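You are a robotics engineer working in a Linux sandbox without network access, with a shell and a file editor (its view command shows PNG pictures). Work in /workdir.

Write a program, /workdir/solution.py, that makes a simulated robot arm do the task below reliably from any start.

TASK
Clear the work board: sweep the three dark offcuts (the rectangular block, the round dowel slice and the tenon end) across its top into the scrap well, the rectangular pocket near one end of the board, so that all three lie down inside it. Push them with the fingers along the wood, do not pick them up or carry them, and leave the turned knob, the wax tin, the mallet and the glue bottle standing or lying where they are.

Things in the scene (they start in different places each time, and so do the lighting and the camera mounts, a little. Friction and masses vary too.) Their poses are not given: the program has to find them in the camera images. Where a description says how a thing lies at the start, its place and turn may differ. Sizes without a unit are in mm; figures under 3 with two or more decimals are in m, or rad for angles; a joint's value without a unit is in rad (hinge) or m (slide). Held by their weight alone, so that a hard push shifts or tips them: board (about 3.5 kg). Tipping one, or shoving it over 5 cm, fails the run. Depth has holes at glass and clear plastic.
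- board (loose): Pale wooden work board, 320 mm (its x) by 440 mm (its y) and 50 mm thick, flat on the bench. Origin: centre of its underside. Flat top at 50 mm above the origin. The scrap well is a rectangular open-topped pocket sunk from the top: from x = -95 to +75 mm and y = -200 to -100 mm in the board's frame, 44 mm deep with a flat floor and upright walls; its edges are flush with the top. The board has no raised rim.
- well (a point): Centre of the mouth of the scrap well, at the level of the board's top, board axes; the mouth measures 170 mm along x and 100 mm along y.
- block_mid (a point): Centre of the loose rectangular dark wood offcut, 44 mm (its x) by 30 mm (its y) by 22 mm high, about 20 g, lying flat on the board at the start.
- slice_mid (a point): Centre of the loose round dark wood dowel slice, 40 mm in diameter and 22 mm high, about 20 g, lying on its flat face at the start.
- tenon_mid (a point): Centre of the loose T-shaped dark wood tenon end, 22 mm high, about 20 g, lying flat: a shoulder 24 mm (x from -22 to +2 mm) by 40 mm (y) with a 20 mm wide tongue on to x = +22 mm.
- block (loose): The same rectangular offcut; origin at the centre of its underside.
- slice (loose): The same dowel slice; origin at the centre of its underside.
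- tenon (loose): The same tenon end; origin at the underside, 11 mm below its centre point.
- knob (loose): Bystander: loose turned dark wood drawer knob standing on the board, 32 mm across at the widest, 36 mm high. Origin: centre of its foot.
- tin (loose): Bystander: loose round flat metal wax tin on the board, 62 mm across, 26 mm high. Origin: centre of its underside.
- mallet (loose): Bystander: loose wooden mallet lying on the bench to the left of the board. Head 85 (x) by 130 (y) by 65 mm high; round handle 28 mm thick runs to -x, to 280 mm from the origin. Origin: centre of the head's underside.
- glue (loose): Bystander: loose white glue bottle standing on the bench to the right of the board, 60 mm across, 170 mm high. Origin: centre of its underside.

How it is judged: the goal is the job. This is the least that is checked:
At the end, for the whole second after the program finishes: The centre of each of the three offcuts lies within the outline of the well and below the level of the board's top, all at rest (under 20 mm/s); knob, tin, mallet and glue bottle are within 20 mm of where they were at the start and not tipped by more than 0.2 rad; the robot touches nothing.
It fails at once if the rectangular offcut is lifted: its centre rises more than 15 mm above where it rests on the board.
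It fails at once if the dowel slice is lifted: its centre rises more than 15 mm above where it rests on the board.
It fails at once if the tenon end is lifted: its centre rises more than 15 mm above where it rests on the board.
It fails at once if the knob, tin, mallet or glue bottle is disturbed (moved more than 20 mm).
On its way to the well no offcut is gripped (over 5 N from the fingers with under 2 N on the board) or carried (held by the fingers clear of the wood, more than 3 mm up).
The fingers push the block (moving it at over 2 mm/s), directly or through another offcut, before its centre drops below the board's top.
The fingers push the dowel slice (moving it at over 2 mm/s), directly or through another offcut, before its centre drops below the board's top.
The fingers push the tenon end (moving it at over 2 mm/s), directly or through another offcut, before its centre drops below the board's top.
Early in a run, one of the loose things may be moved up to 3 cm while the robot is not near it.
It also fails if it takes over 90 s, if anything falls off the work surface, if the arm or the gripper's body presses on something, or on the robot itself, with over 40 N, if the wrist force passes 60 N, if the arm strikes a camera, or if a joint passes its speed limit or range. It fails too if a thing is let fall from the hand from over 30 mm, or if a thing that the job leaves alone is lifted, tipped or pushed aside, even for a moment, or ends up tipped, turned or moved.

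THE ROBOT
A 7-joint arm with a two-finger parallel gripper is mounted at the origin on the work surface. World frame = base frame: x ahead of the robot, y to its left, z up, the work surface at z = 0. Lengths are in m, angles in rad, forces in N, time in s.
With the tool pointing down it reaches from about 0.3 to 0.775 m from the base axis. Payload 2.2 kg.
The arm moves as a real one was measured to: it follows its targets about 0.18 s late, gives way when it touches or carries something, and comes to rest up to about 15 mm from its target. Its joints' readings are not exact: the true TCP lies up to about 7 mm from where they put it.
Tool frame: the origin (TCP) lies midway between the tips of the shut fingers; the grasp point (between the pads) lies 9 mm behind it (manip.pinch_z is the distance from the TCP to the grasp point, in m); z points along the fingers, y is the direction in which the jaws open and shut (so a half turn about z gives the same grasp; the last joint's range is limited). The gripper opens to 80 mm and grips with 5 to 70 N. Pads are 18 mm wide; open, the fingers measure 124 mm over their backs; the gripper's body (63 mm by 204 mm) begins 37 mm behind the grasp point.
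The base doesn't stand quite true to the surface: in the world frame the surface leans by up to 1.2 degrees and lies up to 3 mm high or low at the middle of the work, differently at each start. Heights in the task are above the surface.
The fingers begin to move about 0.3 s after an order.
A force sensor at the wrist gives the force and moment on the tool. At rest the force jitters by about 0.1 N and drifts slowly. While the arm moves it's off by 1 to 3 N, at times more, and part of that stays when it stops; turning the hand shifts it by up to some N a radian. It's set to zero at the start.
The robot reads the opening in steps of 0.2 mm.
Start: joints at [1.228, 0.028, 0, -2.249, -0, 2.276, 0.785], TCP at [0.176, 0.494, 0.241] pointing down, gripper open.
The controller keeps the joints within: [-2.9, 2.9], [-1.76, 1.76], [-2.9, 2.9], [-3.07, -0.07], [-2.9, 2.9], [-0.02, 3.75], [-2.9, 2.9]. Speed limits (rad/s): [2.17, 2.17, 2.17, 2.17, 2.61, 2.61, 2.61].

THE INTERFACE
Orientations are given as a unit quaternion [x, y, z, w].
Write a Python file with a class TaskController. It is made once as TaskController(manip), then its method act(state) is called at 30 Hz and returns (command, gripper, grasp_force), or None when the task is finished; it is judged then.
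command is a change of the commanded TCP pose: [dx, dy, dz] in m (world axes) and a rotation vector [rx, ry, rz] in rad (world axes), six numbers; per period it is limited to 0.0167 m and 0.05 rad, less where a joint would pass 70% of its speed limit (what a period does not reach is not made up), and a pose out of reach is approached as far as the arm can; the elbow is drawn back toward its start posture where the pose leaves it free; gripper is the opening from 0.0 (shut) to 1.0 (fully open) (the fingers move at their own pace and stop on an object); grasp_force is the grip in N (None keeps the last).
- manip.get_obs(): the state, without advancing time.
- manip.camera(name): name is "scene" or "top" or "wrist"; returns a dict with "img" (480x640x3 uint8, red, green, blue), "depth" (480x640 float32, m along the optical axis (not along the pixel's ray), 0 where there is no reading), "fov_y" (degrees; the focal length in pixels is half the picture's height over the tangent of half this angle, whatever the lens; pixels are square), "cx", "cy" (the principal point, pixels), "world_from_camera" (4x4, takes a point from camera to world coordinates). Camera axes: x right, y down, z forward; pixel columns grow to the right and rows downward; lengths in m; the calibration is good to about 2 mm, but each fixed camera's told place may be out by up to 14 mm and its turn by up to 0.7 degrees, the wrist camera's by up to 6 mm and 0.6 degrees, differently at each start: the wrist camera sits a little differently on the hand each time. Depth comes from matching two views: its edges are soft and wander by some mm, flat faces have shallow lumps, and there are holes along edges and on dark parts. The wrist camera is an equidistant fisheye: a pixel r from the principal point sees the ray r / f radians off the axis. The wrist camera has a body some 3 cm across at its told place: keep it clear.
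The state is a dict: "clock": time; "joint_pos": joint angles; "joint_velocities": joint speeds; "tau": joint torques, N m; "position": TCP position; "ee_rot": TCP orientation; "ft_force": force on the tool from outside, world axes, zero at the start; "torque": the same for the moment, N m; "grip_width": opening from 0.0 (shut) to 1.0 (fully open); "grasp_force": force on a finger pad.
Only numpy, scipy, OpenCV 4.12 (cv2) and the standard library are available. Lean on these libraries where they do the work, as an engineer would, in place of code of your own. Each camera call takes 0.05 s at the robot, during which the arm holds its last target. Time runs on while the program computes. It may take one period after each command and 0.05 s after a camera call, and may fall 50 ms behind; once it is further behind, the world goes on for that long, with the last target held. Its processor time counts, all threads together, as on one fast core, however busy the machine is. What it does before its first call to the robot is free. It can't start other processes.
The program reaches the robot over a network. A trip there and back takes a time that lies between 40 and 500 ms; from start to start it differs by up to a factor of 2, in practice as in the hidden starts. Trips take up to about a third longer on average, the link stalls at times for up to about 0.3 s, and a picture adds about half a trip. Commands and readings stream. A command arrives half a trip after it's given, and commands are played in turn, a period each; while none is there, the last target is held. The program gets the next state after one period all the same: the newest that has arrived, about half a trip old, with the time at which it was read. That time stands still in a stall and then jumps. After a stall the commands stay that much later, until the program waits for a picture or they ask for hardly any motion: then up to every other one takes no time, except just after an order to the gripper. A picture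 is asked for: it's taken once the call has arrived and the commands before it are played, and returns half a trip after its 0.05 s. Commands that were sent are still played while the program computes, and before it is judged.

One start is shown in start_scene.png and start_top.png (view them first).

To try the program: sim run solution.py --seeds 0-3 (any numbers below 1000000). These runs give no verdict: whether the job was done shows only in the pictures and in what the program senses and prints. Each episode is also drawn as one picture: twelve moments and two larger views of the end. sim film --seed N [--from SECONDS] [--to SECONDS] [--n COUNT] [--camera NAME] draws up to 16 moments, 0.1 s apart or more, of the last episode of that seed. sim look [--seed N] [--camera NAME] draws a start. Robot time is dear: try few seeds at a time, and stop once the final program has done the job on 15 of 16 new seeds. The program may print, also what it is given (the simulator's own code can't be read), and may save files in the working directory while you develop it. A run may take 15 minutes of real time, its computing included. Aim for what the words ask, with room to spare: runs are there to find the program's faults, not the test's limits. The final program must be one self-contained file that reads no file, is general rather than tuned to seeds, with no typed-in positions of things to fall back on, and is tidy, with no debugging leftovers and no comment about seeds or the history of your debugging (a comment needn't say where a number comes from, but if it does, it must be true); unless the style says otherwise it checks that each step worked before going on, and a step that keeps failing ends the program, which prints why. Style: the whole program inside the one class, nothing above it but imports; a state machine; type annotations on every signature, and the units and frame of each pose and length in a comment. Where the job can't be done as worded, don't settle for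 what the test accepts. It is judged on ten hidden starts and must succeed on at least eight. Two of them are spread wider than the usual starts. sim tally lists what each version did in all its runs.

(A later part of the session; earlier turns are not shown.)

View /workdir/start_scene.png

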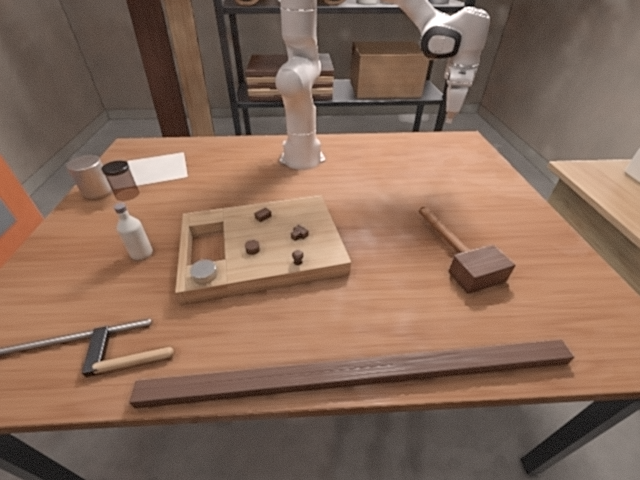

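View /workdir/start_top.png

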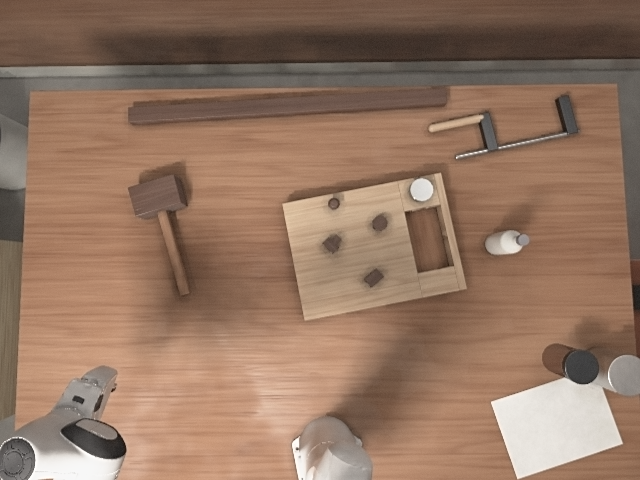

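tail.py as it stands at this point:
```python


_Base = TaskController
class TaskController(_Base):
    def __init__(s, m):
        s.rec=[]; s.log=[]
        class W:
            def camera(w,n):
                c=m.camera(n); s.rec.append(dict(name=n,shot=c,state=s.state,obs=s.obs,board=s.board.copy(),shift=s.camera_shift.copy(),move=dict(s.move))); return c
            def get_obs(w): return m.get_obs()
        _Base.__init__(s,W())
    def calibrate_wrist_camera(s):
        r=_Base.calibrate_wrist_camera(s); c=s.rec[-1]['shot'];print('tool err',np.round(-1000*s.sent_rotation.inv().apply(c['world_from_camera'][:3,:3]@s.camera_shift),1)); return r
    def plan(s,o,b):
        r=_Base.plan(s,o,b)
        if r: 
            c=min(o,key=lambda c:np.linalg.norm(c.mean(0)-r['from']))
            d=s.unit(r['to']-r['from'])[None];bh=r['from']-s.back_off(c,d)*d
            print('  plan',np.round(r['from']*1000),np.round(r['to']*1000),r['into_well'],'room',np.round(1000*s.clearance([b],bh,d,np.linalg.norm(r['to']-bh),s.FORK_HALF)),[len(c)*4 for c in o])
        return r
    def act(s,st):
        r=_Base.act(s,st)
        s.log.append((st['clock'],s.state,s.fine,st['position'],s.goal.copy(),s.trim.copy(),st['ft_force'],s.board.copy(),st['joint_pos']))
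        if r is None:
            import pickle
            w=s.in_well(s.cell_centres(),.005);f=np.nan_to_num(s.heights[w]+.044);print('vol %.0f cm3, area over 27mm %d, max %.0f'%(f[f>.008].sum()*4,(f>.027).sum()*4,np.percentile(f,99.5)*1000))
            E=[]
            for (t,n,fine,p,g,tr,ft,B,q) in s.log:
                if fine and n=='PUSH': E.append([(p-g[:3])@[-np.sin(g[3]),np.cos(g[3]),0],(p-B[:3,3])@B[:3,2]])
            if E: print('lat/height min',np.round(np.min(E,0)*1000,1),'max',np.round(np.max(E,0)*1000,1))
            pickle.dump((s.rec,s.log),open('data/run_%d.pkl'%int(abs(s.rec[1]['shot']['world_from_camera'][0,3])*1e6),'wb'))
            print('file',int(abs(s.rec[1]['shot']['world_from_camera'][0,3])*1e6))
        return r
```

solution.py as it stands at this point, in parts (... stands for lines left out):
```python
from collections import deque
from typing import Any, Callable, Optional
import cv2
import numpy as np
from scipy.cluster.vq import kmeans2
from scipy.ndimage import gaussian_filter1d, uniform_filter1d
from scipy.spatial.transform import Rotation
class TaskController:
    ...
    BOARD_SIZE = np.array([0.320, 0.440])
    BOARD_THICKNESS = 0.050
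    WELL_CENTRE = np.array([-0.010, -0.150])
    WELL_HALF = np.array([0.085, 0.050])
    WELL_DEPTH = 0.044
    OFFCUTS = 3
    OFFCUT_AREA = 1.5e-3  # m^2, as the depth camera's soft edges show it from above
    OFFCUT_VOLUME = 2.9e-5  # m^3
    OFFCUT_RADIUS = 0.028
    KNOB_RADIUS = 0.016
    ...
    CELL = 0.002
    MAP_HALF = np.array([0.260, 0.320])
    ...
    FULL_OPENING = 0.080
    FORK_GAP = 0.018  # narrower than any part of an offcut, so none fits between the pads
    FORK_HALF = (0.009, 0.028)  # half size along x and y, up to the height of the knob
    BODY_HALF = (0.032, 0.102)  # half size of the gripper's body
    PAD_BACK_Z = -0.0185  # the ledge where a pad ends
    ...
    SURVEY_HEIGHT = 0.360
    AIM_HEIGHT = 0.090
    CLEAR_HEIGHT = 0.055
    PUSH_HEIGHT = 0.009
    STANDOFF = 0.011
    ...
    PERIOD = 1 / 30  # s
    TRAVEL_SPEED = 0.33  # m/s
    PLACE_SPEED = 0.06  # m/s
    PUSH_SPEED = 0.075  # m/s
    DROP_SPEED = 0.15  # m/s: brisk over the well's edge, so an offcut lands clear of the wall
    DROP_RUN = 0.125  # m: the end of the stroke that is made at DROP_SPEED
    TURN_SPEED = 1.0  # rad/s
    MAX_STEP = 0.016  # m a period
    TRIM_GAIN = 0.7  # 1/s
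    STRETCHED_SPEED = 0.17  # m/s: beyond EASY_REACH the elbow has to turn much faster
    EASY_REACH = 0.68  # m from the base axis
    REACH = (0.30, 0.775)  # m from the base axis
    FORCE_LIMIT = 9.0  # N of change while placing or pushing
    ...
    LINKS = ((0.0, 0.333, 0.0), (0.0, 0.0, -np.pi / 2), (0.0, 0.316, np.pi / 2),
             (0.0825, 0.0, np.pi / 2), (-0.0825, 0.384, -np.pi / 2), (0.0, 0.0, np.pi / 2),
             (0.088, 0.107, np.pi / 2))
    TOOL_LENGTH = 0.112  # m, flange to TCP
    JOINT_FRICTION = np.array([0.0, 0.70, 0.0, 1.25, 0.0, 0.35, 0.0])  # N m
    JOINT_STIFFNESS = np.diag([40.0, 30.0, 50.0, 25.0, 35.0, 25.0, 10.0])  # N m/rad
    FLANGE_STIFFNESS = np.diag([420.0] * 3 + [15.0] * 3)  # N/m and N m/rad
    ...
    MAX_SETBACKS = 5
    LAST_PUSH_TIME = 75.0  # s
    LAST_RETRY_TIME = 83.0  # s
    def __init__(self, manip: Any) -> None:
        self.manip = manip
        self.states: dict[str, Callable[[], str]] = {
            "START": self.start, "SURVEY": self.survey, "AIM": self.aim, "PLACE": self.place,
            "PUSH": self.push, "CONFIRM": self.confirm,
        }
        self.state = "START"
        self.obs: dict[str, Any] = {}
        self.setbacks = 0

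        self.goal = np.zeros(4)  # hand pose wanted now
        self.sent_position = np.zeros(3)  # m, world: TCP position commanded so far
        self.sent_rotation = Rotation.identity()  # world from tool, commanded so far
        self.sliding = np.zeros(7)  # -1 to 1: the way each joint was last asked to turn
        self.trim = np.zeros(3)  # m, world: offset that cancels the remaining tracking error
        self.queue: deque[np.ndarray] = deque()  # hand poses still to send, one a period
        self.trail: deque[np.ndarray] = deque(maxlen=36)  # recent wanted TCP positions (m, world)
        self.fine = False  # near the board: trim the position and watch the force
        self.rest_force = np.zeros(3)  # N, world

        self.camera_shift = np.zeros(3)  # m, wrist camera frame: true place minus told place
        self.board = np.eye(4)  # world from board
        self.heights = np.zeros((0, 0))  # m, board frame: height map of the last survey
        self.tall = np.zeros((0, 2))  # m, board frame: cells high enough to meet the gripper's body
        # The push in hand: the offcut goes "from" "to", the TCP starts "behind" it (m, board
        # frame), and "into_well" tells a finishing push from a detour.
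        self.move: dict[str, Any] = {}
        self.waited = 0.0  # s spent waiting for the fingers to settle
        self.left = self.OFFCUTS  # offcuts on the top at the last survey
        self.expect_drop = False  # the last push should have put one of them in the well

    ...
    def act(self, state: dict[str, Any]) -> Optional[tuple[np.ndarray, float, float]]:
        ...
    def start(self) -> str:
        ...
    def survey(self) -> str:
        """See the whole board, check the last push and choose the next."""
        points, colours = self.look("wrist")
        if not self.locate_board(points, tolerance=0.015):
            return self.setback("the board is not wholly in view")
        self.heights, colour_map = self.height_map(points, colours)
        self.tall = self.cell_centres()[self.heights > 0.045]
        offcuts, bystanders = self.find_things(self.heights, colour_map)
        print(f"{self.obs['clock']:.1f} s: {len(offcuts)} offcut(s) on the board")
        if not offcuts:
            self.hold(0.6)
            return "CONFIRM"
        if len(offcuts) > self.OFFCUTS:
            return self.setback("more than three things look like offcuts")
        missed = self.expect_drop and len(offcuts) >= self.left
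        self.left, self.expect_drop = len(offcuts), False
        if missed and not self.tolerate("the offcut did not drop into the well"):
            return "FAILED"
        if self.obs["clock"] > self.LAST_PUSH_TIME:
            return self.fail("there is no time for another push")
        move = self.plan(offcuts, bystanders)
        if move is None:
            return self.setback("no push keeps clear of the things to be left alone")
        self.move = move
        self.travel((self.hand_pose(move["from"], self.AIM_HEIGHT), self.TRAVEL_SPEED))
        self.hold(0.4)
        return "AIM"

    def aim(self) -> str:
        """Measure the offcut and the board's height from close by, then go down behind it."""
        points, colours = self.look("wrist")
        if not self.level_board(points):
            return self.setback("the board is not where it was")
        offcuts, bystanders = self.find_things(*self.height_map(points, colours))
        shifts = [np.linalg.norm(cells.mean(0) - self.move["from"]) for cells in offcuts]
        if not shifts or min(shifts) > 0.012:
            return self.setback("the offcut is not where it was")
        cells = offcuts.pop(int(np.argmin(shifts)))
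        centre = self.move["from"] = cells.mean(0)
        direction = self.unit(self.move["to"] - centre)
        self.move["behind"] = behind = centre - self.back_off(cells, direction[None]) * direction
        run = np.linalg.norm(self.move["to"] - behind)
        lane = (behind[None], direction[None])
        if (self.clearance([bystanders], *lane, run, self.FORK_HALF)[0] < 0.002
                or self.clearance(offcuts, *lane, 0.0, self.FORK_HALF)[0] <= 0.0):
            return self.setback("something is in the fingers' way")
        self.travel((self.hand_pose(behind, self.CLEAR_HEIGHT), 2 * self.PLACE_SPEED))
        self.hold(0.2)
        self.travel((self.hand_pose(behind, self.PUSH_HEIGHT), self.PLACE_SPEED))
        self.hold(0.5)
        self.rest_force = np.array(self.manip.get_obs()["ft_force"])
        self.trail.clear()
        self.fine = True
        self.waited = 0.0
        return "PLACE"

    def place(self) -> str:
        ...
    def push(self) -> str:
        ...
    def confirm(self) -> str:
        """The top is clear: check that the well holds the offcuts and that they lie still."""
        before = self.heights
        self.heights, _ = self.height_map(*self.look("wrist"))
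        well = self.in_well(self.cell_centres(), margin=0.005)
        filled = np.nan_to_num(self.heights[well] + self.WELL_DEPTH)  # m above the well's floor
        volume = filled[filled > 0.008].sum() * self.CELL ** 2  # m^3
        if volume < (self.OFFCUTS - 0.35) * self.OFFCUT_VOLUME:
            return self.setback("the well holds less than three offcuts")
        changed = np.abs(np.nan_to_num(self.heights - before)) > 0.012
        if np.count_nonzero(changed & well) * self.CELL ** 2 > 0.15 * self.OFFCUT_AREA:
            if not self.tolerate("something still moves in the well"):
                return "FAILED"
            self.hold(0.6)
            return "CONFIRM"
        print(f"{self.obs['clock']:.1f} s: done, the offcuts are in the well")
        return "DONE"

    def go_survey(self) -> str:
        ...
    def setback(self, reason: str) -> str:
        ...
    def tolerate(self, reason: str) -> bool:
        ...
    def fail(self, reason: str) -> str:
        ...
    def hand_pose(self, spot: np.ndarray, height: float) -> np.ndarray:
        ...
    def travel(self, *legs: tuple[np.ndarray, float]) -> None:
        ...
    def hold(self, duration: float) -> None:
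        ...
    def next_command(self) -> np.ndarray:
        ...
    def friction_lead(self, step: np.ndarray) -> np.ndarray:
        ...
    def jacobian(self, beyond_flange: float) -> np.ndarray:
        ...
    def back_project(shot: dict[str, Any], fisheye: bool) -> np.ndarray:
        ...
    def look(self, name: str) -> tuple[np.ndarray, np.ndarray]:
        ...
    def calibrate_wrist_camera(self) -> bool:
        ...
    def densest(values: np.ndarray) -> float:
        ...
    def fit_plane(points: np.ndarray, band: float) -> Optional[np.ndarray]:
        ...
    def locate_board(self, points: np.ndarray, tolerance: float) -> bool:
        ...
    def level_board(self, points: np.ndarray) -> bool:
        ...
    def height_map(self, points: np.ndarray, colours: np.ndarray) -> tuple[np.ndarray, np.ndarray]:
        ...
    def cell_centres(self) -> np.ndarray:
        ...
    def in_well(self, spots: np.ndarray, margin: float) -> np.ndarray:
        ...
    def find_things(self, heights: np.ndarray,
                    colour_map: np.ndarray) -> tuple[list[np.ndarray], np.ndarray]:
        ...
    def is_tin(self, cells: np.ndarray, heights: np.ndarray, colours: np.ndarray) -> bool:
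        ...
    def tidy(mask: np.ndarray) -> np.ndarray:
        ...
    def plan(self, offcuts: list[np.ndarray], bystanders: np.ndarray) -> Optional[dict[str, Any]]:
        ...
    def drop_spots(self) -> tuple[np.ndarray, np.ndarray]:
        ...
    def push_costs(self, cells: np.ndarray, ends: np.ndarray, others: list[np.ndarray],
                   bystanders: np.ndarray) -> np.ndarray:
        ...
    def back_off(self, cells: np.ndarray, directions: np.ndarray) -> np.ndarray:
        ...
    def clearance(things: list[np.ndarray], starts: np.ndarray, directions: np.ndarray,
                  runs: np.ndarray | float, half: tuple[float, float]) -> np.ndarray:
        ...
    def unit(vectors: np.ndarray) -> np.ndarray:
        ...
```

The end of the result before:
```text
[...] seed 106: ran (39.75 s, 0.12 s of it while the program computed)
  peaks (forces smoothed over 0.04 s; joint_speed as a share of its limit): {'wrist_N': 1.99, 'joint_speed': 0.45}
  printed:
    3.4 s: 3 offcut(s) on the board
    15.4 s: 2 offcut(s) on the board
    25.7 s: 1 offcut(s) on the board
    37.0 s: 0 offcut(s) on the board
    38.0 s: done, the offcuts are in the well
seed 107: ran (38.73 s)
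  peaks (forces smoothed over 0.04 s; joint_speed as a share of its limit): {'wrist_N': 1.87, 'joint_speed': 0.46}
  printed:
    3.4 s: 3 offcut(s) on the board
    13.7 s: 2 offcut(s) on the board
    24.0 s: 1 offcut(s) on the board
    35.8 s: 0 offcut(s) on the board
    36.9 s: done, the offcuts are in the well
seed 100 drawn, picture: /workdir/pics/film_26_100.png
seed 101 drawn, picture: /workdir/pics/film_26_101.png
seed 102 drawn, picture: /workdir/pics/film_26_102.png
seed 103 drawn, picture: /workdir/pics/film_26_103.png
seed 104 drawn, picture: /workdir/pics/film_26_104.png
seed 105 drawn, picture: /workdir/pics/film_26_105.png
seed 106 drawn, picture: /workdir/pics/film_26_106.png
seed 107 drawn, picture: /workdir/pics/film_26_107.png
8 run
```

```bash
cd /workdir; sim film --seed 102 --from 24 --to 36 --n 12 --camera wrist; cat solution.py tail.py > dev.py; cp pics/film_26_102.png pics/keep102.png; ls -t pics | head -3
```

```text
picture: /workdir/pics/part_0_102.png
keep102.png
part_0_102.png
film_26_107.png
```

View /workdir/pics/part_0_102.png

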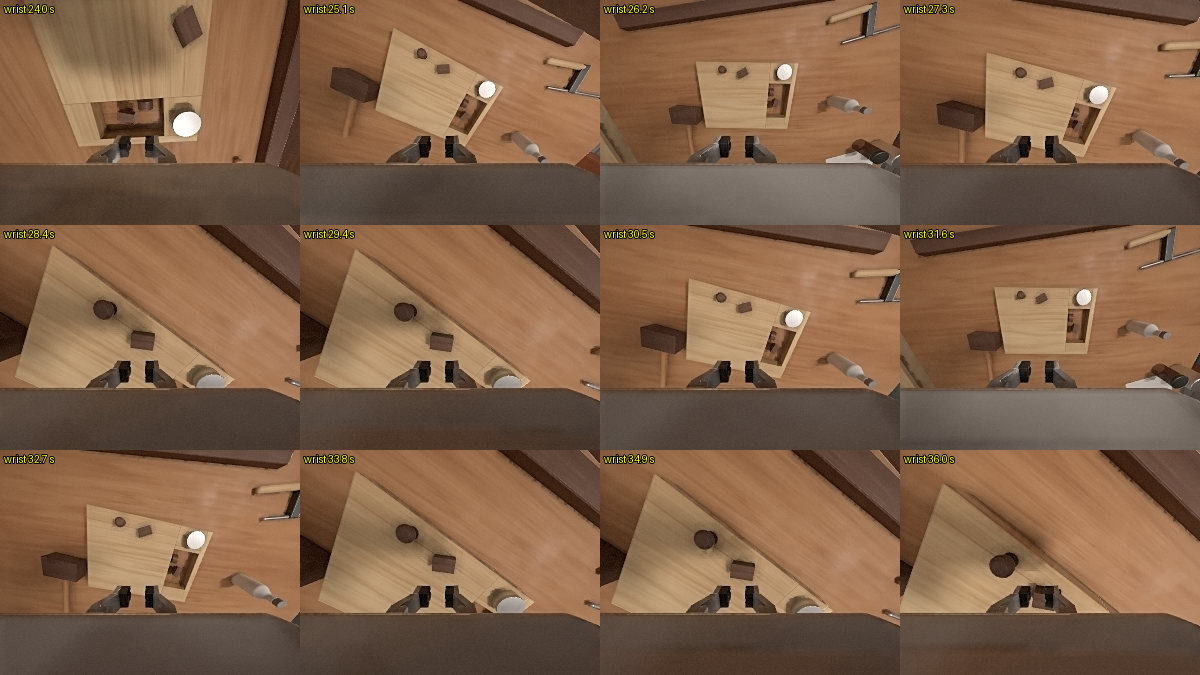

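```bash
cd /workdir; sim run dev.py --seeds 102 | grep -v drawn; cat > aims.py <<'E'
import pickle,glob,numpy as np,cv2,sys,os
from solution import TaskController as T
class M:
    def camera(s,n): return s.c
ims=[]
for f in sorted(glob.glob('data/run*'),key=os.path.getmtime):
    rec,log=pickle.load(open(f,'rb'));m=M();t=T(m);o_=[];ims=[]
    for r in [r for r in rec if r['state']=='AIM']:
        m.c=r['shot'];t.camera_shift=r['shift'];t.board=r['board'].copy();t.move=r['move'];P,C=t.look('wrist');t.level_board(P)
        h,cm=t.height_map(P,C);o,b=t.find_things(h,cm)
        if o: c=min(o,key=lambda c:np.linalg.norm(c.mean(0)-t.move['from']));o_.append('%.1f/%d/n%d'%(1000*np.linalg.norm(c.mean(0)-t.move['from']),len(c)*4,len(o)))
        else: o_.append('none')
        w=cv2.applyColorMap(np.clip(np.nan_to_num(h+.005)/.045*255,0,255).astype('u1'),cv2.COLORMAP_TURBO)[::-1,::-1]
        ims.append(np.vstack([r['shot']['img'][...,::-1],cv2.resize(w,None,fx=2,fy=2,interpolation=0)]))
    print(f,o_)
cv2.imwrite('pics/a.png',np.hstack(ims[-3:]))
E
python3 aims.py
```

View /workdir/pics/a.png

```text
seed 102: ran (45.16 s, 0.11 s of it while the program computed)
  peaks (forces smoothed over 0.04 s; joint_speed as a share of its limit): {'wrist_N': 1.8, 'joint_speed': 0.44}
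  printed:
    tool err [1.8 4.4 5.8]
    3.2 s: 3 offcut(s) on the board
      plan [ -2. -41.] [ -16. -130.] True room [84.] [1528, 1392, 1368]
    13.0 s: 2 offcut(s) on the board
      plan [ 19. 140.] [  30. -130.] True room [37.] [1436, 1424]
    25.6 s: 1 offcut(s) on the board
      plan [119.  18.] [ -62. -130.] True room [20.] [1340]
    28.4 s: trying again, the offcut is not where it was
    31.2 s: 1 offcut(s) on the board
      plan [118.  19.] [ -62. -130.] True room [18.] [1452]
    42.3 s: 0 offcut(s) on the board
    43.4 s: done, the offcuts are in the well
    vol 98 cm3, area over 27mm 1604, max 40
    lat/height min [-3.7  5.1] max [ 2.3 10.6]
    file 466167
1 run
data/run_470562.pkl ['4.3/1584/n3', '5.2/1720/n2', '4.9/1728/n1']
data/run_464454.pkl ['7.3/1736/n2', '9.1/1780/n2', '8.8/1540/n1']
data/run_453932.pkl ['5.7/1692/n1', '7.9/1776/n2', '7.7/1560/n1']
data/run_478166.pkl ['5.3/1720/n3', '7.2/1532/n1', '5.0/1728/n1']
data/run_505464.pkl ['5.5/1728/n2', '6.5/1820/n2', '5.1/1552/n1', '6.6/1540/n1']
data/run_472422.pkl ['4.4/1744/n2', '4.5/1536/n1', '5.5/1740/n1']
data/run_467420.pkl ['6.9/1708/n1', '7.4/1556/n2', '7.2/1828/n1']
data/run_463391.pkl ['8.6/1776/n1', '8.8/1536/n2', '8.8/1672/n1']
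data/run_507833.pkl ['9.7/1656/n1', '8.5/1548/n2', '10.0/1712/n1']
data/run_457597.pkl ['9.1/1632/n2', '8.6/1760/n1', '8.6/1584/n1']
data/run_478409.pkl ['6.6/1820/n1', '6.8/1536/n2', '7.4/1684/n1']
data/run_456466.pkl ['27.1/1612/n2', '4.1/1548/n2', '5.9/1540/n3', '5.4/1544/n2', '6.5/1812/n2', '8.0/1692/n1']
data/run_508675.pkl ['10.4/1816/n2', '10.4/1680/n2', '11.1/1580/n1', '3.7/964/n1']
data/run_466167.pkl ['10.3/1744/n2', '9.9/1512/n1', '12.0/1660/n1', '11.2/1708/n1']
```

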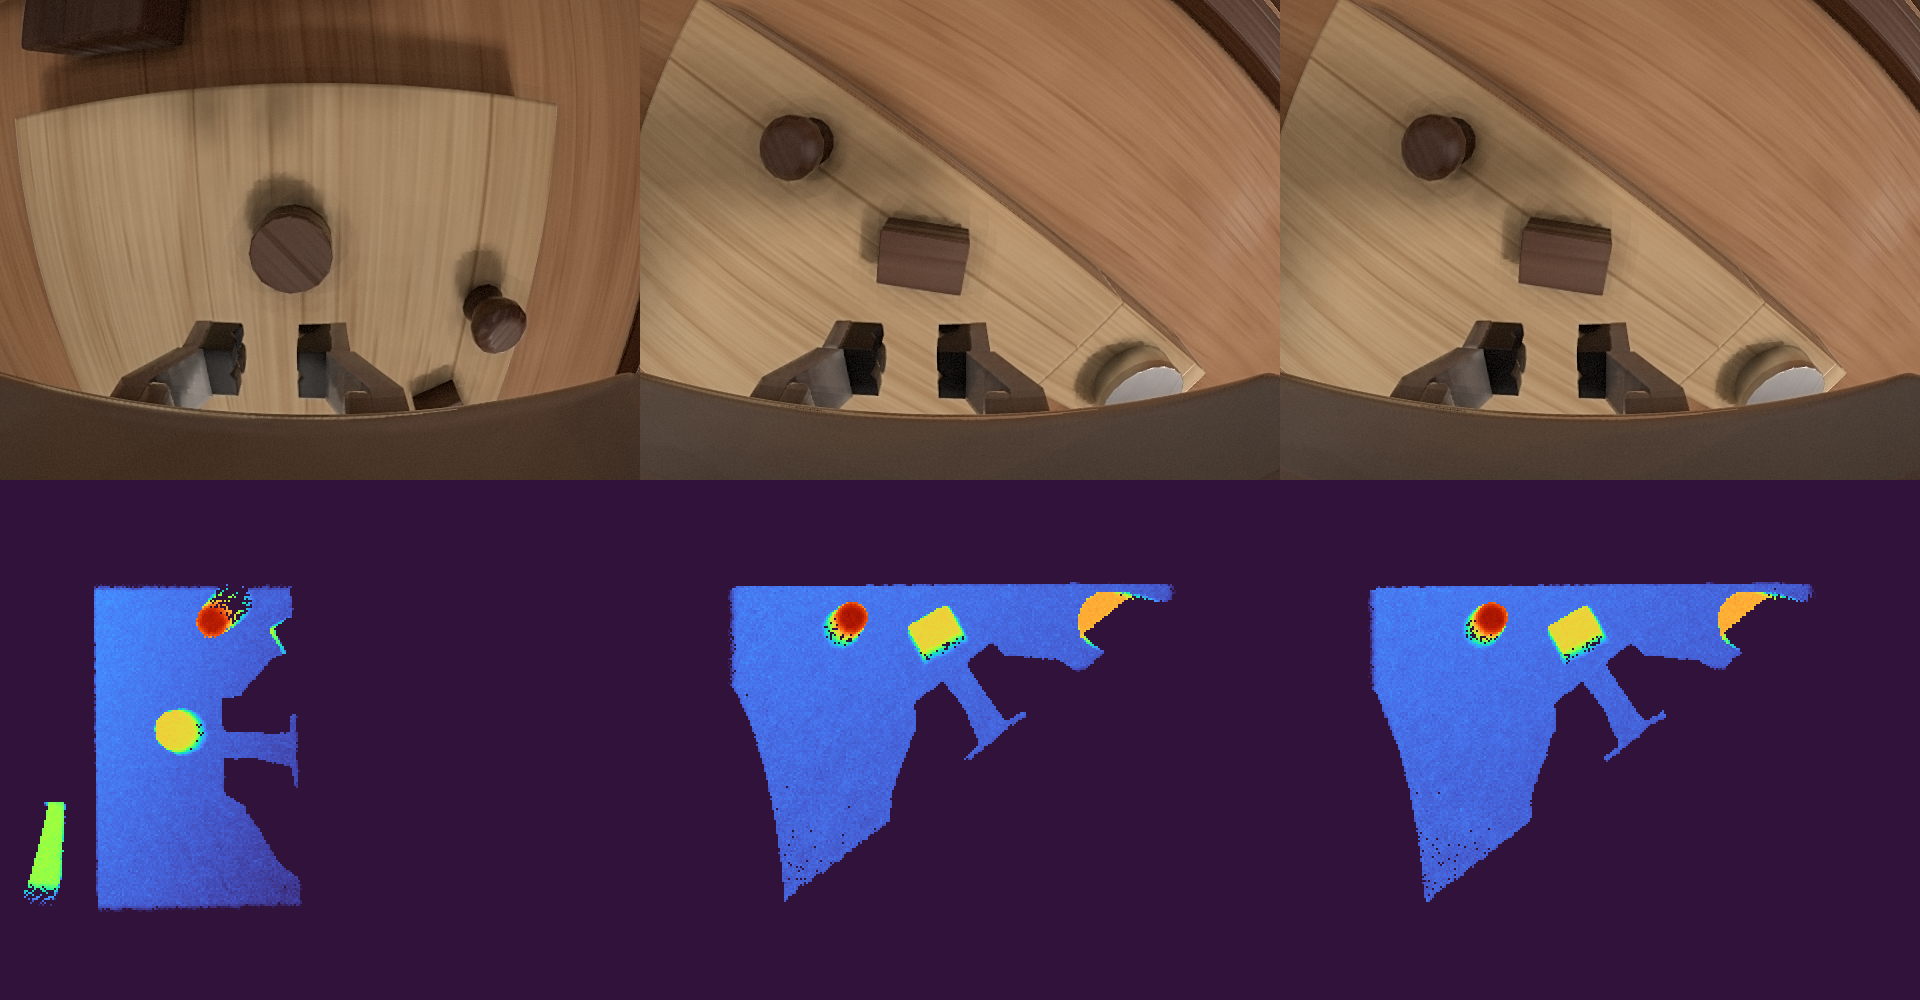

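```bash
cd /workdir; python3 - <<'E'
s=open('solution.py').read()
def rep(a,b):
    global s
    assert s.count(a)==1,a
    s=s.replace(a,b)
def between(a,b,new):
    global s
    i=s.index(a);j=s.index(b,i);s=s[:i]+new+s[j:]
rep('''        self.board = np.eye(4)''','''        self.survey_shift = np.zeros(3)  # m, world: what close looks show a survey to be out by
        self.board = np.eye(4)''')
rep('''        points, colours = self.look("wrist")
        if not self.locate_board(''','''        points, colours = self.look("wrist")
        points += self.survey_shift
        if not self.locate_board(''')
rep('''        self.heights, _ = self.height_map(*self.look("wrist"))
''','''        points, colours = self.look("wrist")
        self.heights, _ = self.height_map(points + self.survey_shift, colours)
''')
between("        offcuts, bystanders = self.find_things(*self.height_map(points, colours))","        direction = self.unit(self.move[\"to\"] - centre)",'''        offcuts, bystanders = self.find_things(*self.height_map(points, colours))
        centre = self.move["from"]  # m, board
        offcuts.sort(key=lambda cells: np.linalg.norm(cells.mean(0) - centre))
        if not offcuts or np.linalg.norm(offcuts[0].mean(0) - centre) > 0.045:
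            return self.setback("the offcut is not to be seen")

        # A small shift is calibration error in the distant view, and holds for the whole board.
        # A large one may as well mean that the offcut was moved.
        shift = offcuts[0].mean(0) - centre  # m, board
        world_shift = self.board[:3, :2] @ shift  # m, world
        if np.linalg.norm(shift) > 0.016:
            self.survey_shift += world_shift / 3
            return self.setback("the offcut is not where it was")
        self.survey_shift += world_shift
        self.board[:3, 3] += world_shift
        cells, *offcuts = [cells - shift for cells in offcuts]
        bystanders = bystanders - shift

''')
open('solution.py','w').write(s)
t=open('tail.py').read()
t=t.replace("    def act(s,st):","    def aim(s):\n        a=s.survey_shift.copy();r=_Base.aim(s);print('  shift',np.round(1000*(s.survey_shift-a),1));return r\n    def act(s,st):")
open('tail.py','w').write(t)
E
sed -n '/def aim/,/def place/p' solution.py; cat solution.py tail.py > dev.py; sim run dev.py --seeds 102,6 | grep -v drawn
```

```text
    def aim(self) -> str:
        """Measure the offcut and the board's height from close by, then go down behind it."""
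        points, colours = self.look("wrist")
        if not self.level_board(points):
            return self.setback("the board is not where it was")
        offcuts, bystanders = self.find_things(*self.height_map(points, colours))
        centre = self.move["from"]  # m, board
        offcuts.sort(key=lambda cells: np.linalg.norm(cells.mean(0) - centre))
        if not offcuts or np.linalg.norm(offcuts[0].mean(0) - centre) > 0.045:
            return self.setback("the offcut is not to be seen")

        # A small shift is calibration error in the distant view, and holds for the whole board.
        # A large one may as well mean that the offcut was moved.
        shift = offcuts[0].mean(0) - centre  # m, board
        world_shift = self.board[:3, :2] @ shift  # m, world
        if np.linalg.norm(shift) > 0.016:
            self.survey_shift += world_shift / 3
            return self.setback("the offcut is not where it was")
        self.survey_shift += world_shift
        self.board[:3, 3] += world_shift
        cells, *offcuts = [cells - shift for cells in offcuts]
        bystanders = bystanders - shift

        direction = self.unit(self.move["to"] - centre)
        self.move["behind"] = behind = centre - self.back_off(cells, direction[None]) * direction
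        run = np.linalg.norm(self.move["to"] - behind)
        lane = (behind[None], direction[None])
        if (self.clearance([bystanders], *lane, run, self.FORK_HALF)[0] < 0.002
                or self.clearance(offcuts, *lane, 0.0, self.FORK_HALF)[0] <= 0.0):
            return self.setback("something is in the fingers' way")
        self.travel((self.hand_pose(behind, self.CLEAR_HEIGHT), 2 * self.PLACE_SPEED))
        self.hold(0.2)
        self.travel((self.hand_pose(behind, self.PUSH_HEIGHT), self.PLACE_SPEED))
        self.hold(0.5)
        self.rest_force = np.array(self.manip.get_obs()["ft_force"])
        self.trail.clear()
        self.fine = True
        self.waited = 0.0
        return "PLACE"

    def place(self) -> str:
seed 102: ran (39.22 s, 0.12 s of it while the program computed)
  peaks (forces smoothed over 0.04 s; joint_speed as a share of its limit): {'wrist_N': 1.82, 'joint_speed': 0.44}
  printed:
    tool err [1.8 4.4 5.8]
    3.2 s: 3 offcut(s) on the board
      plan [ -2. -41.] [ -16. -130.] True room [84.] [1528, 1392, 1368]
      shift [-9.6  3.7 -0.2]
    12.9 s: 2 offcut(s) on the board
      plan [ 19. 141.] [  30. -130.] True room [36.] [1412, 1428]
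      shift [ 0.1 -0.4  0. ]
    25.2 s: 1 offcut(s) on the board
      plan [118.  19.] [ -62. -130.] True room [17.] [1388]
      shift [ 0.2  3.7 -0. ]
    36.6 s: 0 offcut(s) on the board
    37.5 s: done, the offcuts are in the well
    vol 114 cm3, area over 27mm 2612, max 45
    lat/height min [-3.6  4.9] max [ 0.7 11. ]
    file 466167
seed 6: ran (50.7 s, 0.41 s of it while the program computed)
  peaks (forces smoothed over 0.04 s; joint_speed as a share of its limit): {'wrist_N': 2.13, 'joint_speed': 0.44}
  printed:
    tool err [-0.4  1.9 -3.9]
    3.0 s: 3 offcut(s) on the board
      plan [-17. -11.] [ -16. -130.] True room [79.] [1740, 1428, 1388]
      shift [-3.9  4.  -0. ]
    13.4 s: 2 offcut(s) on the board
      plan [-74. 172.] [  30. -130.] True room [36.] [1772, 1436]
      shift [ 2.   1.3 -0. ]
    27.3 s: 1 offcut(s) on the board
      plan [81. 69.] [ 43. 101.] False room [23.] [1360]
      shift [-2.4  4.  -0. ]
    36.4 s: 1 offcut(s) on the board
      plan [47. 98.] [  30. -130.] True room [33.] [1424]
      shift [ 0.5 -4.9  0.1]
    47.9 s: 0 offcut(s) on the board
    49.0 s: done, the offcuts are in the well
    vol 105 cm3, area over 27mm 2256, max 45
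    lat/height min [-3.6  5.7] max [ 3.  13.1]
    file 505464
2 run
```

```bash
cd /workdir; sim run solution.py --seeds 200-207 | grep -v "offcut(s)\|printed"; sim run solution.py --seeds 208-215 | grep -v "offcut(s)\|printed"
```

```text
seed 200: ran (41.48 s, 0.26 s of it while the program computed)
  peaks (forces smoothed over 0.04 s; joint_speed as a share of its limit): {'wrist_N': 1.96, 'joint_speed': 0.43}
    39.7 s: done, the offcuts are in the well
seed 201: ran (39.95 s, 0.23 s of it while the program computed)
  peaks (forces smoothed over 0.04 s; joint_speed as a share of its limit): {'wrist_N': 1.78, 'joint_speed': 0.46}
    38.3 s: done, the offcuts are in the well
seed 202: ran (41.88 s, 0.17 s of it while the program computed)
  peaks (forces smoothed over 0.04 s; joint_speed as a share of its limit): {'wrist_N': 1.92, 'joint_speed': 0.45}
    40.2 s: done, the offcuts are in the well
seed 203: ran (41.04 s, 0.17 s of it while the program computed)
  peaks (forces smoothed over 0.04 s; joint_speed as a share of its limit): {'wrist_N': 1.97, 'joint_speed': 0.45}
    39.3 s: done, the offcuts are in the well
seed 204: ran (42.59 s, 0.23 s of it while the program computed)
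  peaks (forces smoothed over 0.04 s; joint_speed as a share of its limit): {'wrist_N': 2.67, 'joint_speed': 0.44}
    40.9 s: done, the offcuts are in the well
seed 205: ran (39.02 s, 0.16 s of it while the program computed)
  peaks (forces smoothed over 0.04 s; joint_speed as a share of its limit): {'wrist_N': 2.49, 'joint_speed': 0.45}
    37.4 s: done, the offcuts are in the well
seed 206: ran (39.26 s, 0.15 s of it while the program computed)
  peaks (forces smoothed over 0.04 s; joint_speed as a share of its limit): {'wrist_N': 1.8, 'joint_speed': 0.48}
    37.5 s: done, the offcuts are in the well
seed 207: ran (50.95 s, 0.36 s of it while the program computed)
  peaks (forces smoothed over 0.04 s; joint_speed as a share of its limit): {'wrist_N': 1.93, 'joint_speed': 0.44}
    49.2 s: done, the offcuts are in the well
seed 200 drawn, picture: /workdir/pics/film_37_200.png
seed 201 drawn, picture: /workdir/pics/film_37_201.png
seed 202 drawn, picture: /workdir/pics/film_37_202.png
seed 203 drawn, picture: /workdir/pics/film_37_203.png
seed 204 drawn, picture: /workdir/pics/film_37_204.png
seed 205 drawn, picture: /workdir/pics/film_37_205.png
seed 206 drawn, picture: /workdir/pics/film_37_206.png
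seed 207 drawn, picture: /workdir/pics/film_37_207.png
8 run
seed 208: ran (43.5 s, 0.1 s of it while the program computed)
  peaks (forces smoothed over 0.04 s; joint_speed as a share of its limit): {'wrist_N': 1.91, 'joint_speed': 0.45}
    41.7 s: done, the offcuts are in the well
seed 209: ran (40.38 s, 0.06 s of it while the program computed)
  peaks (forces smoothed over 0.04 s; joint_speed as a share of its limit): {'wrist_N': 2.25, 'joint_speed': 0.47}
    38.8 s: done, the offcuts are in the well
seed 210: ran (41.23 s, 0.24 s of it while the program computed)
  peaks (forces smoothed over 0.04 s; joint_speed as a share of its limit): {'wrist_N': 1.93, 'joint_speed': 0.44}
    39.6 s: done, the offcuts are in the well
seed 211: ran (42.89 s, 0.12 s of it while the program computed)
  peaks (forces smoothed over 0.04 s; joint_speed as a share of its limit): {'wrist_N': 2.3, 'joint_speed': 0.45}
    41.2 s: done, the offcuts are in the well
seed 212: ran (40.98 s, 0.21 s of it while the program computed)
  peaks (forces smoothed over 0.04 s; joint_speed as a share of its limit): {'wrist_N': 1.97, 'joint_speed': 0.44}
    39.4 s: done, the offcuts are in the well
seed 213: ran (40.84 s, 0.1 s of it while the program computed)
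  peaks (forces smoothed over 0.04 s; joint_speed as a share of its limit): {'wrist_N': 1.75, 'joint_speed': 0.5}
    39.1 s: done, the offcuts are in the well
seed 214: ran (49.72 s, 0.33 s of it while the program computed)
  peaks (forces smoothed over 0.04 s; joint_speed as a share of its limit): {'wrist_N': 1.92, 'joint_speed': 0.45}
    48.0 s: done, the offcuts are in the well
seed 215: ran (37.88 s, 0.13 s of it while the program computed)
  peaks (forces smoothed over 0.04 s; joint_speed as a share of its limit): {'wrist_N': 1.92, 'joint_speed': 0.44}
    36.3 s: done, the offcuts are in the well
seed 208 drawn, picture: /workdir/pics/film_45_208.png
seed 209 drawn, picture: /workdir/pics/film_45_209.png
seed 210 drawn, picture: /workdir/pics/film_45_210.png
seed 211 drawn, picture: /workdir/pics/film_45_211.png
seed 212 drawn, picture: /workdir/pics/film_45_212.png
seed 213 drawn, picture: /workdir/pics/film_45_213.png
seed 214 drawn, picture: /workdir/pics/film_45_214.png
seed 215 drawn, picture: /workdir/pics/film_45_215.png
8 run
```

```bash
cd /workdir; for s in $(seq 200 215); do sim film --seed $s --from 3.5 --n 2 --camera wrist >/dev/null; cp $(ls -t pics/part_*_$s.png|head -1) pics/w_$s.png; sim film --seed $s --n 2 --camera scene >/dev/null; cp $(ls -t pics/part_*_$s.png|head -1) pics/s_$s.png; done
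python3 -c "
import cv2,glob,numpy as np
print(cv2.imread('pics/w_200.png').shape,cv2.imread('pics/s_200.png').shape)
ims=[cv2.resize(cv2.imread(glob.glob(f'pics/film_*_{s}.png')[0])[675:][100:290,170:420],None,fx=2,fy=2,interpolation=cv2.INTER_CUBIC) for s in range(200,216)]
cv2.imwrite('pics/a.png',np.vstack([np.hstack(ims[i:i+4]) for i in range(0,16,4)]))"
```

View /workdir/pics/a.png

```text
(450, 1200, 3) (450, 1200, 3)
```

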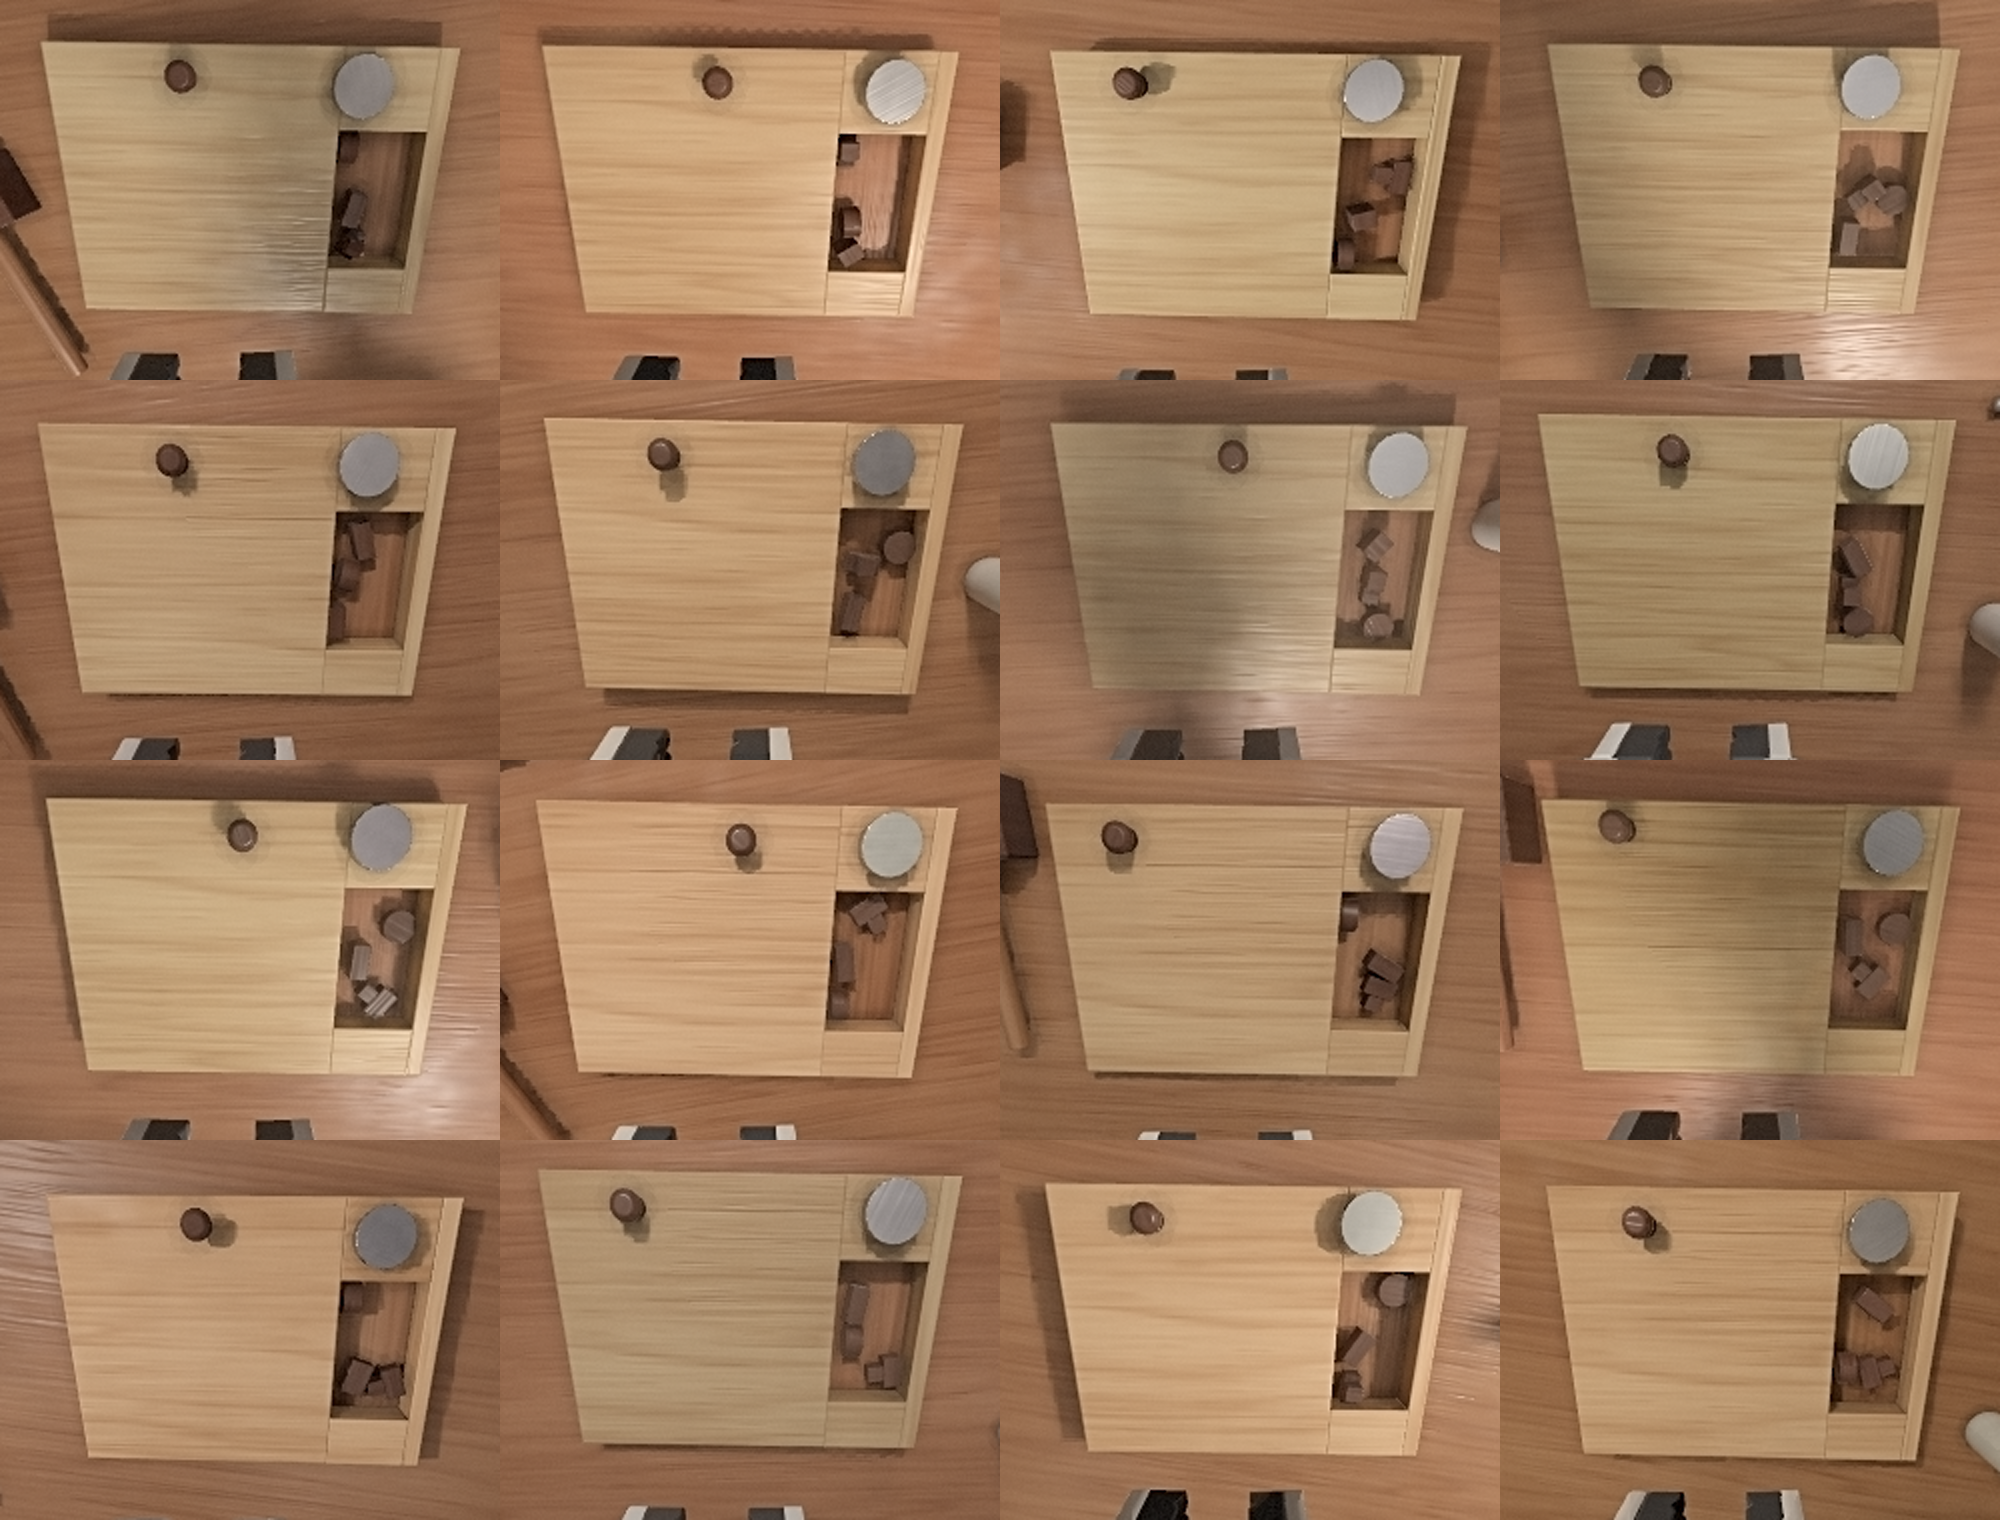

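```bash
cd /workdir; python3 -c "
import cv2,numpy as np
o=[]
for s in range(200,216):
    i=cv2.imread(f'pics/s_{s}.png');a,b=i[:,:600],i[:,600:]
    ga,gb=[cv2.cvtColor(x,cv2.COLOR_BGR2GRAY) for x in (a,b)]
    o.append(cv2.resize(np.dstack([gb,gb,ga])[130:340,60:540],(500,300)))
cv2.imwrite('pics/a.png',np.vstack([np.hstack(o[i:i+4]) for i in range(0,16,4)]))"; sim tally | tail -30; python3 -m pyflakes solution.py 2>&1 | head; awk 'length>100' solution.py; wc -l solution.py
```

View /workdir/pics/a.png

```text
version 1, probe.py: 2 runs, on seeds 0-1; peak wrist force 1 N, highest fall 0 mm, largest shift of a thing to be left alone 0 mm
version 2, dev.py: 3 runs, on seeds 0-2; peak wrist force 2 N, highest fall 11 mm, largest shift of a thing to be left alone 0 mm
version 3, dev.py: 3 runs, on seeds 0,6,12; peak wrist force 2 N, highest fall 12 mm, largest shift of a thing to be left alone 0 mm
version 4, touch.py: 2 runs, on seeds 1,12; peak wrist force 6 N, highest fall 0 mm, largest shift of a thing to be left alone 0 mm
version 5, dev.py: 6 runs, on seeds 20-25; peak wrist force 2 N, highest fall 12 mm, largest shift of a thing to be left alone 0 mm
version 6, dev1.py: 1 runs, on seeds 3; peak wrist force 12 N, highest fall 8 mm, largest shift of a thing to be left alone 0 mm
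version 7, dev2.py: 1 runs, on seeds 10; peak wrist force 2 N, highest fall 12 mm, largest shift of a thing to be left alone 0 mm
version 8, solution.py: 8 runs, on seeds 100-107; peak wrist force 2 N, highest fall 12 mm, largest shift of a thing to be left alone 0 mm
version 9, dev.py: 1 runs, on seeds 102; peak wrist force 2 N, highest fall 10 mm, largest shift of a thing to be left alone 0 mm
version 10, dev.py: 2 runs, on seeds 6,102; peak wrist force 2 N, highest fall 11 mm, largest shift of a thing to be left alone 0 mm
version 11, solution.py as it stands: 16 runs, on seeds 200-215; peak wrist force 3 N, highest fall 14 mm, largest shift of a thing to be left alone 0 mm
650 solution.py
```

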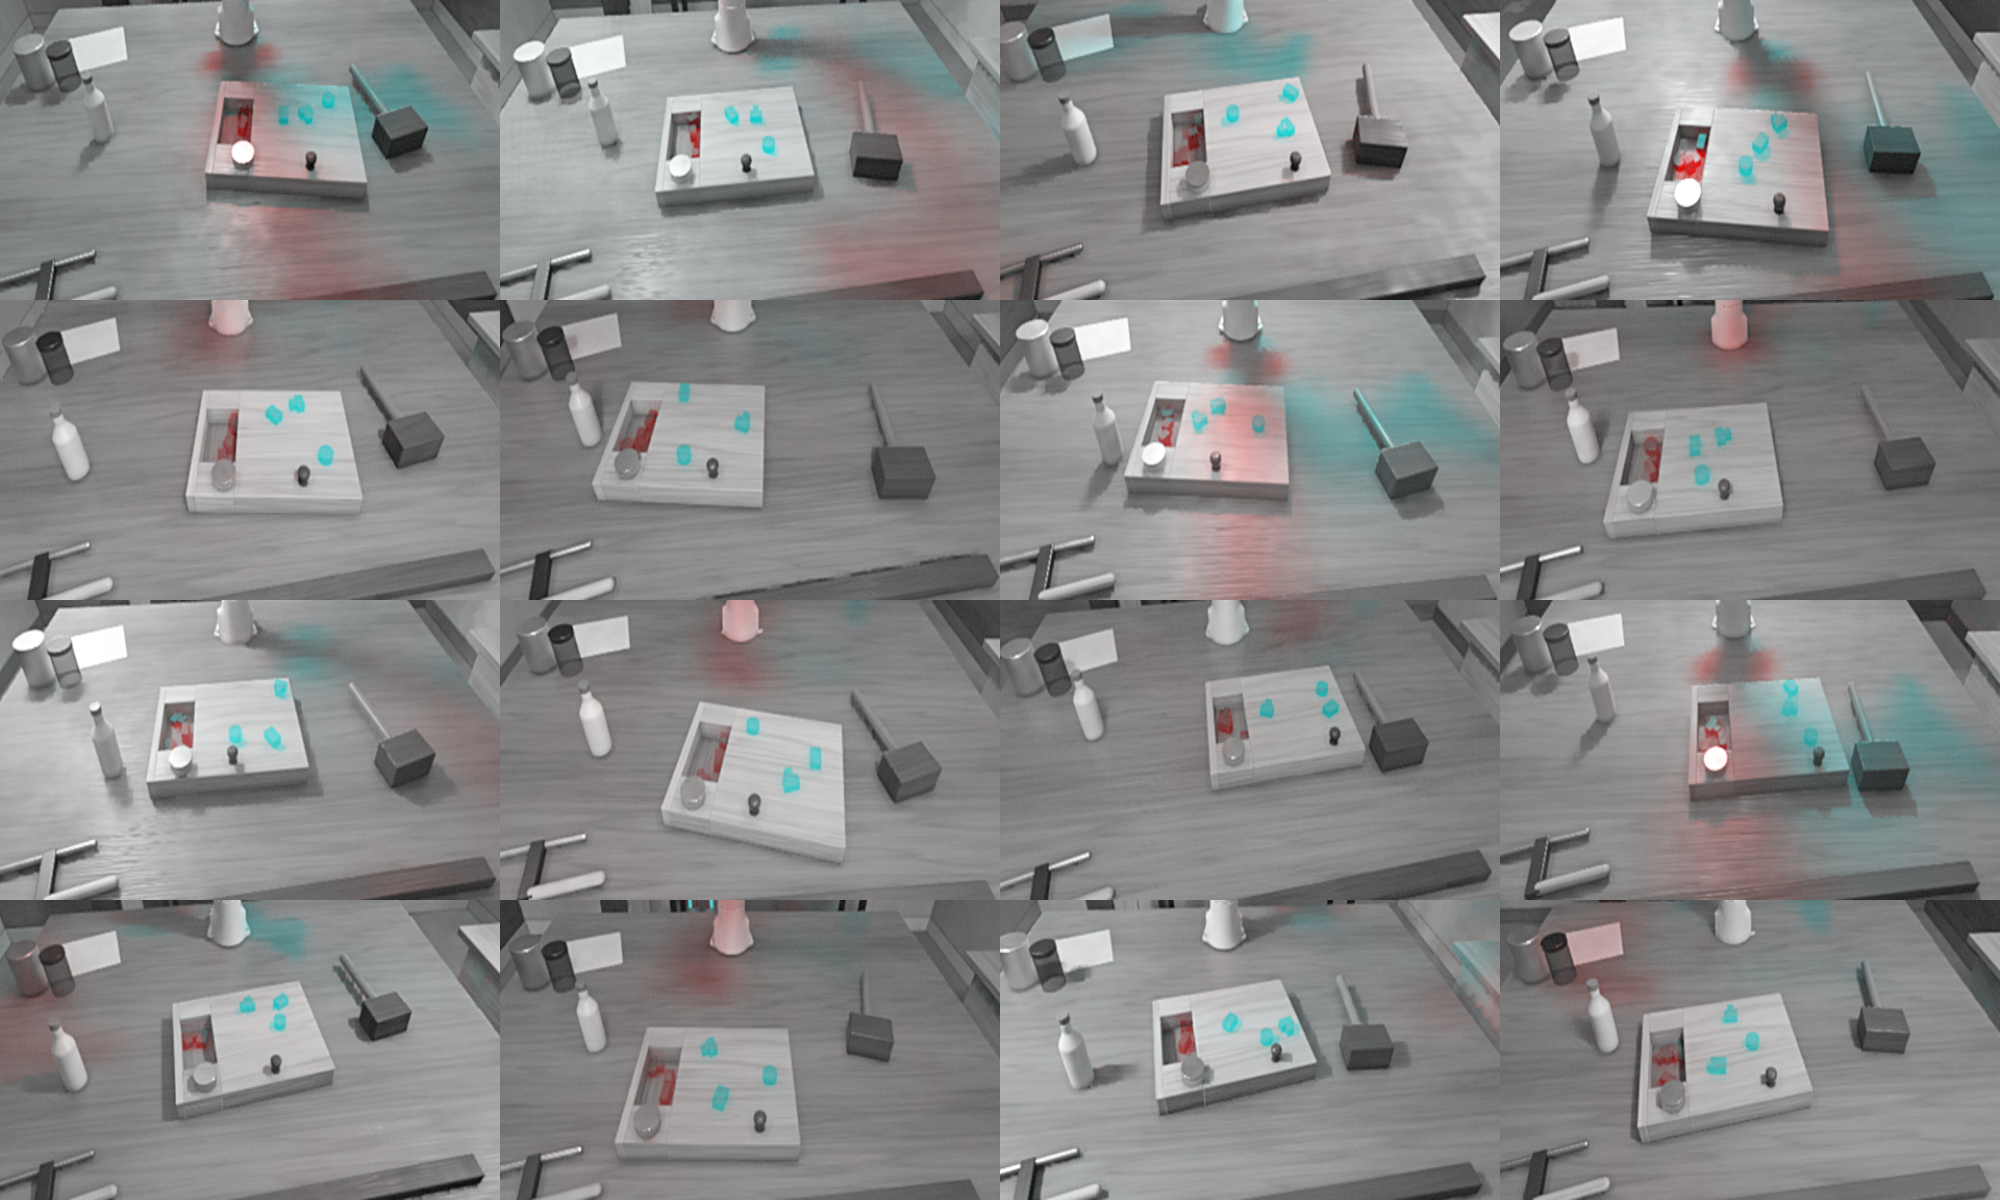

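```bash
cd /workdir; mkdir -p scratch; for f in *.py; do [ $f = solution.py ] || mv $f scratch/; done; rm -rf data __pycache__; ls; sim tally | tail -1
```

```text
pics
scratch
solution.py
start_scene.png
start_top.png
version 11, solution.py as it stands: 16 runs, on seeds 200-215; peak wrist force 3 N, highest fall 14 mm, largest shift of a thing to be left alone 0 mm
```

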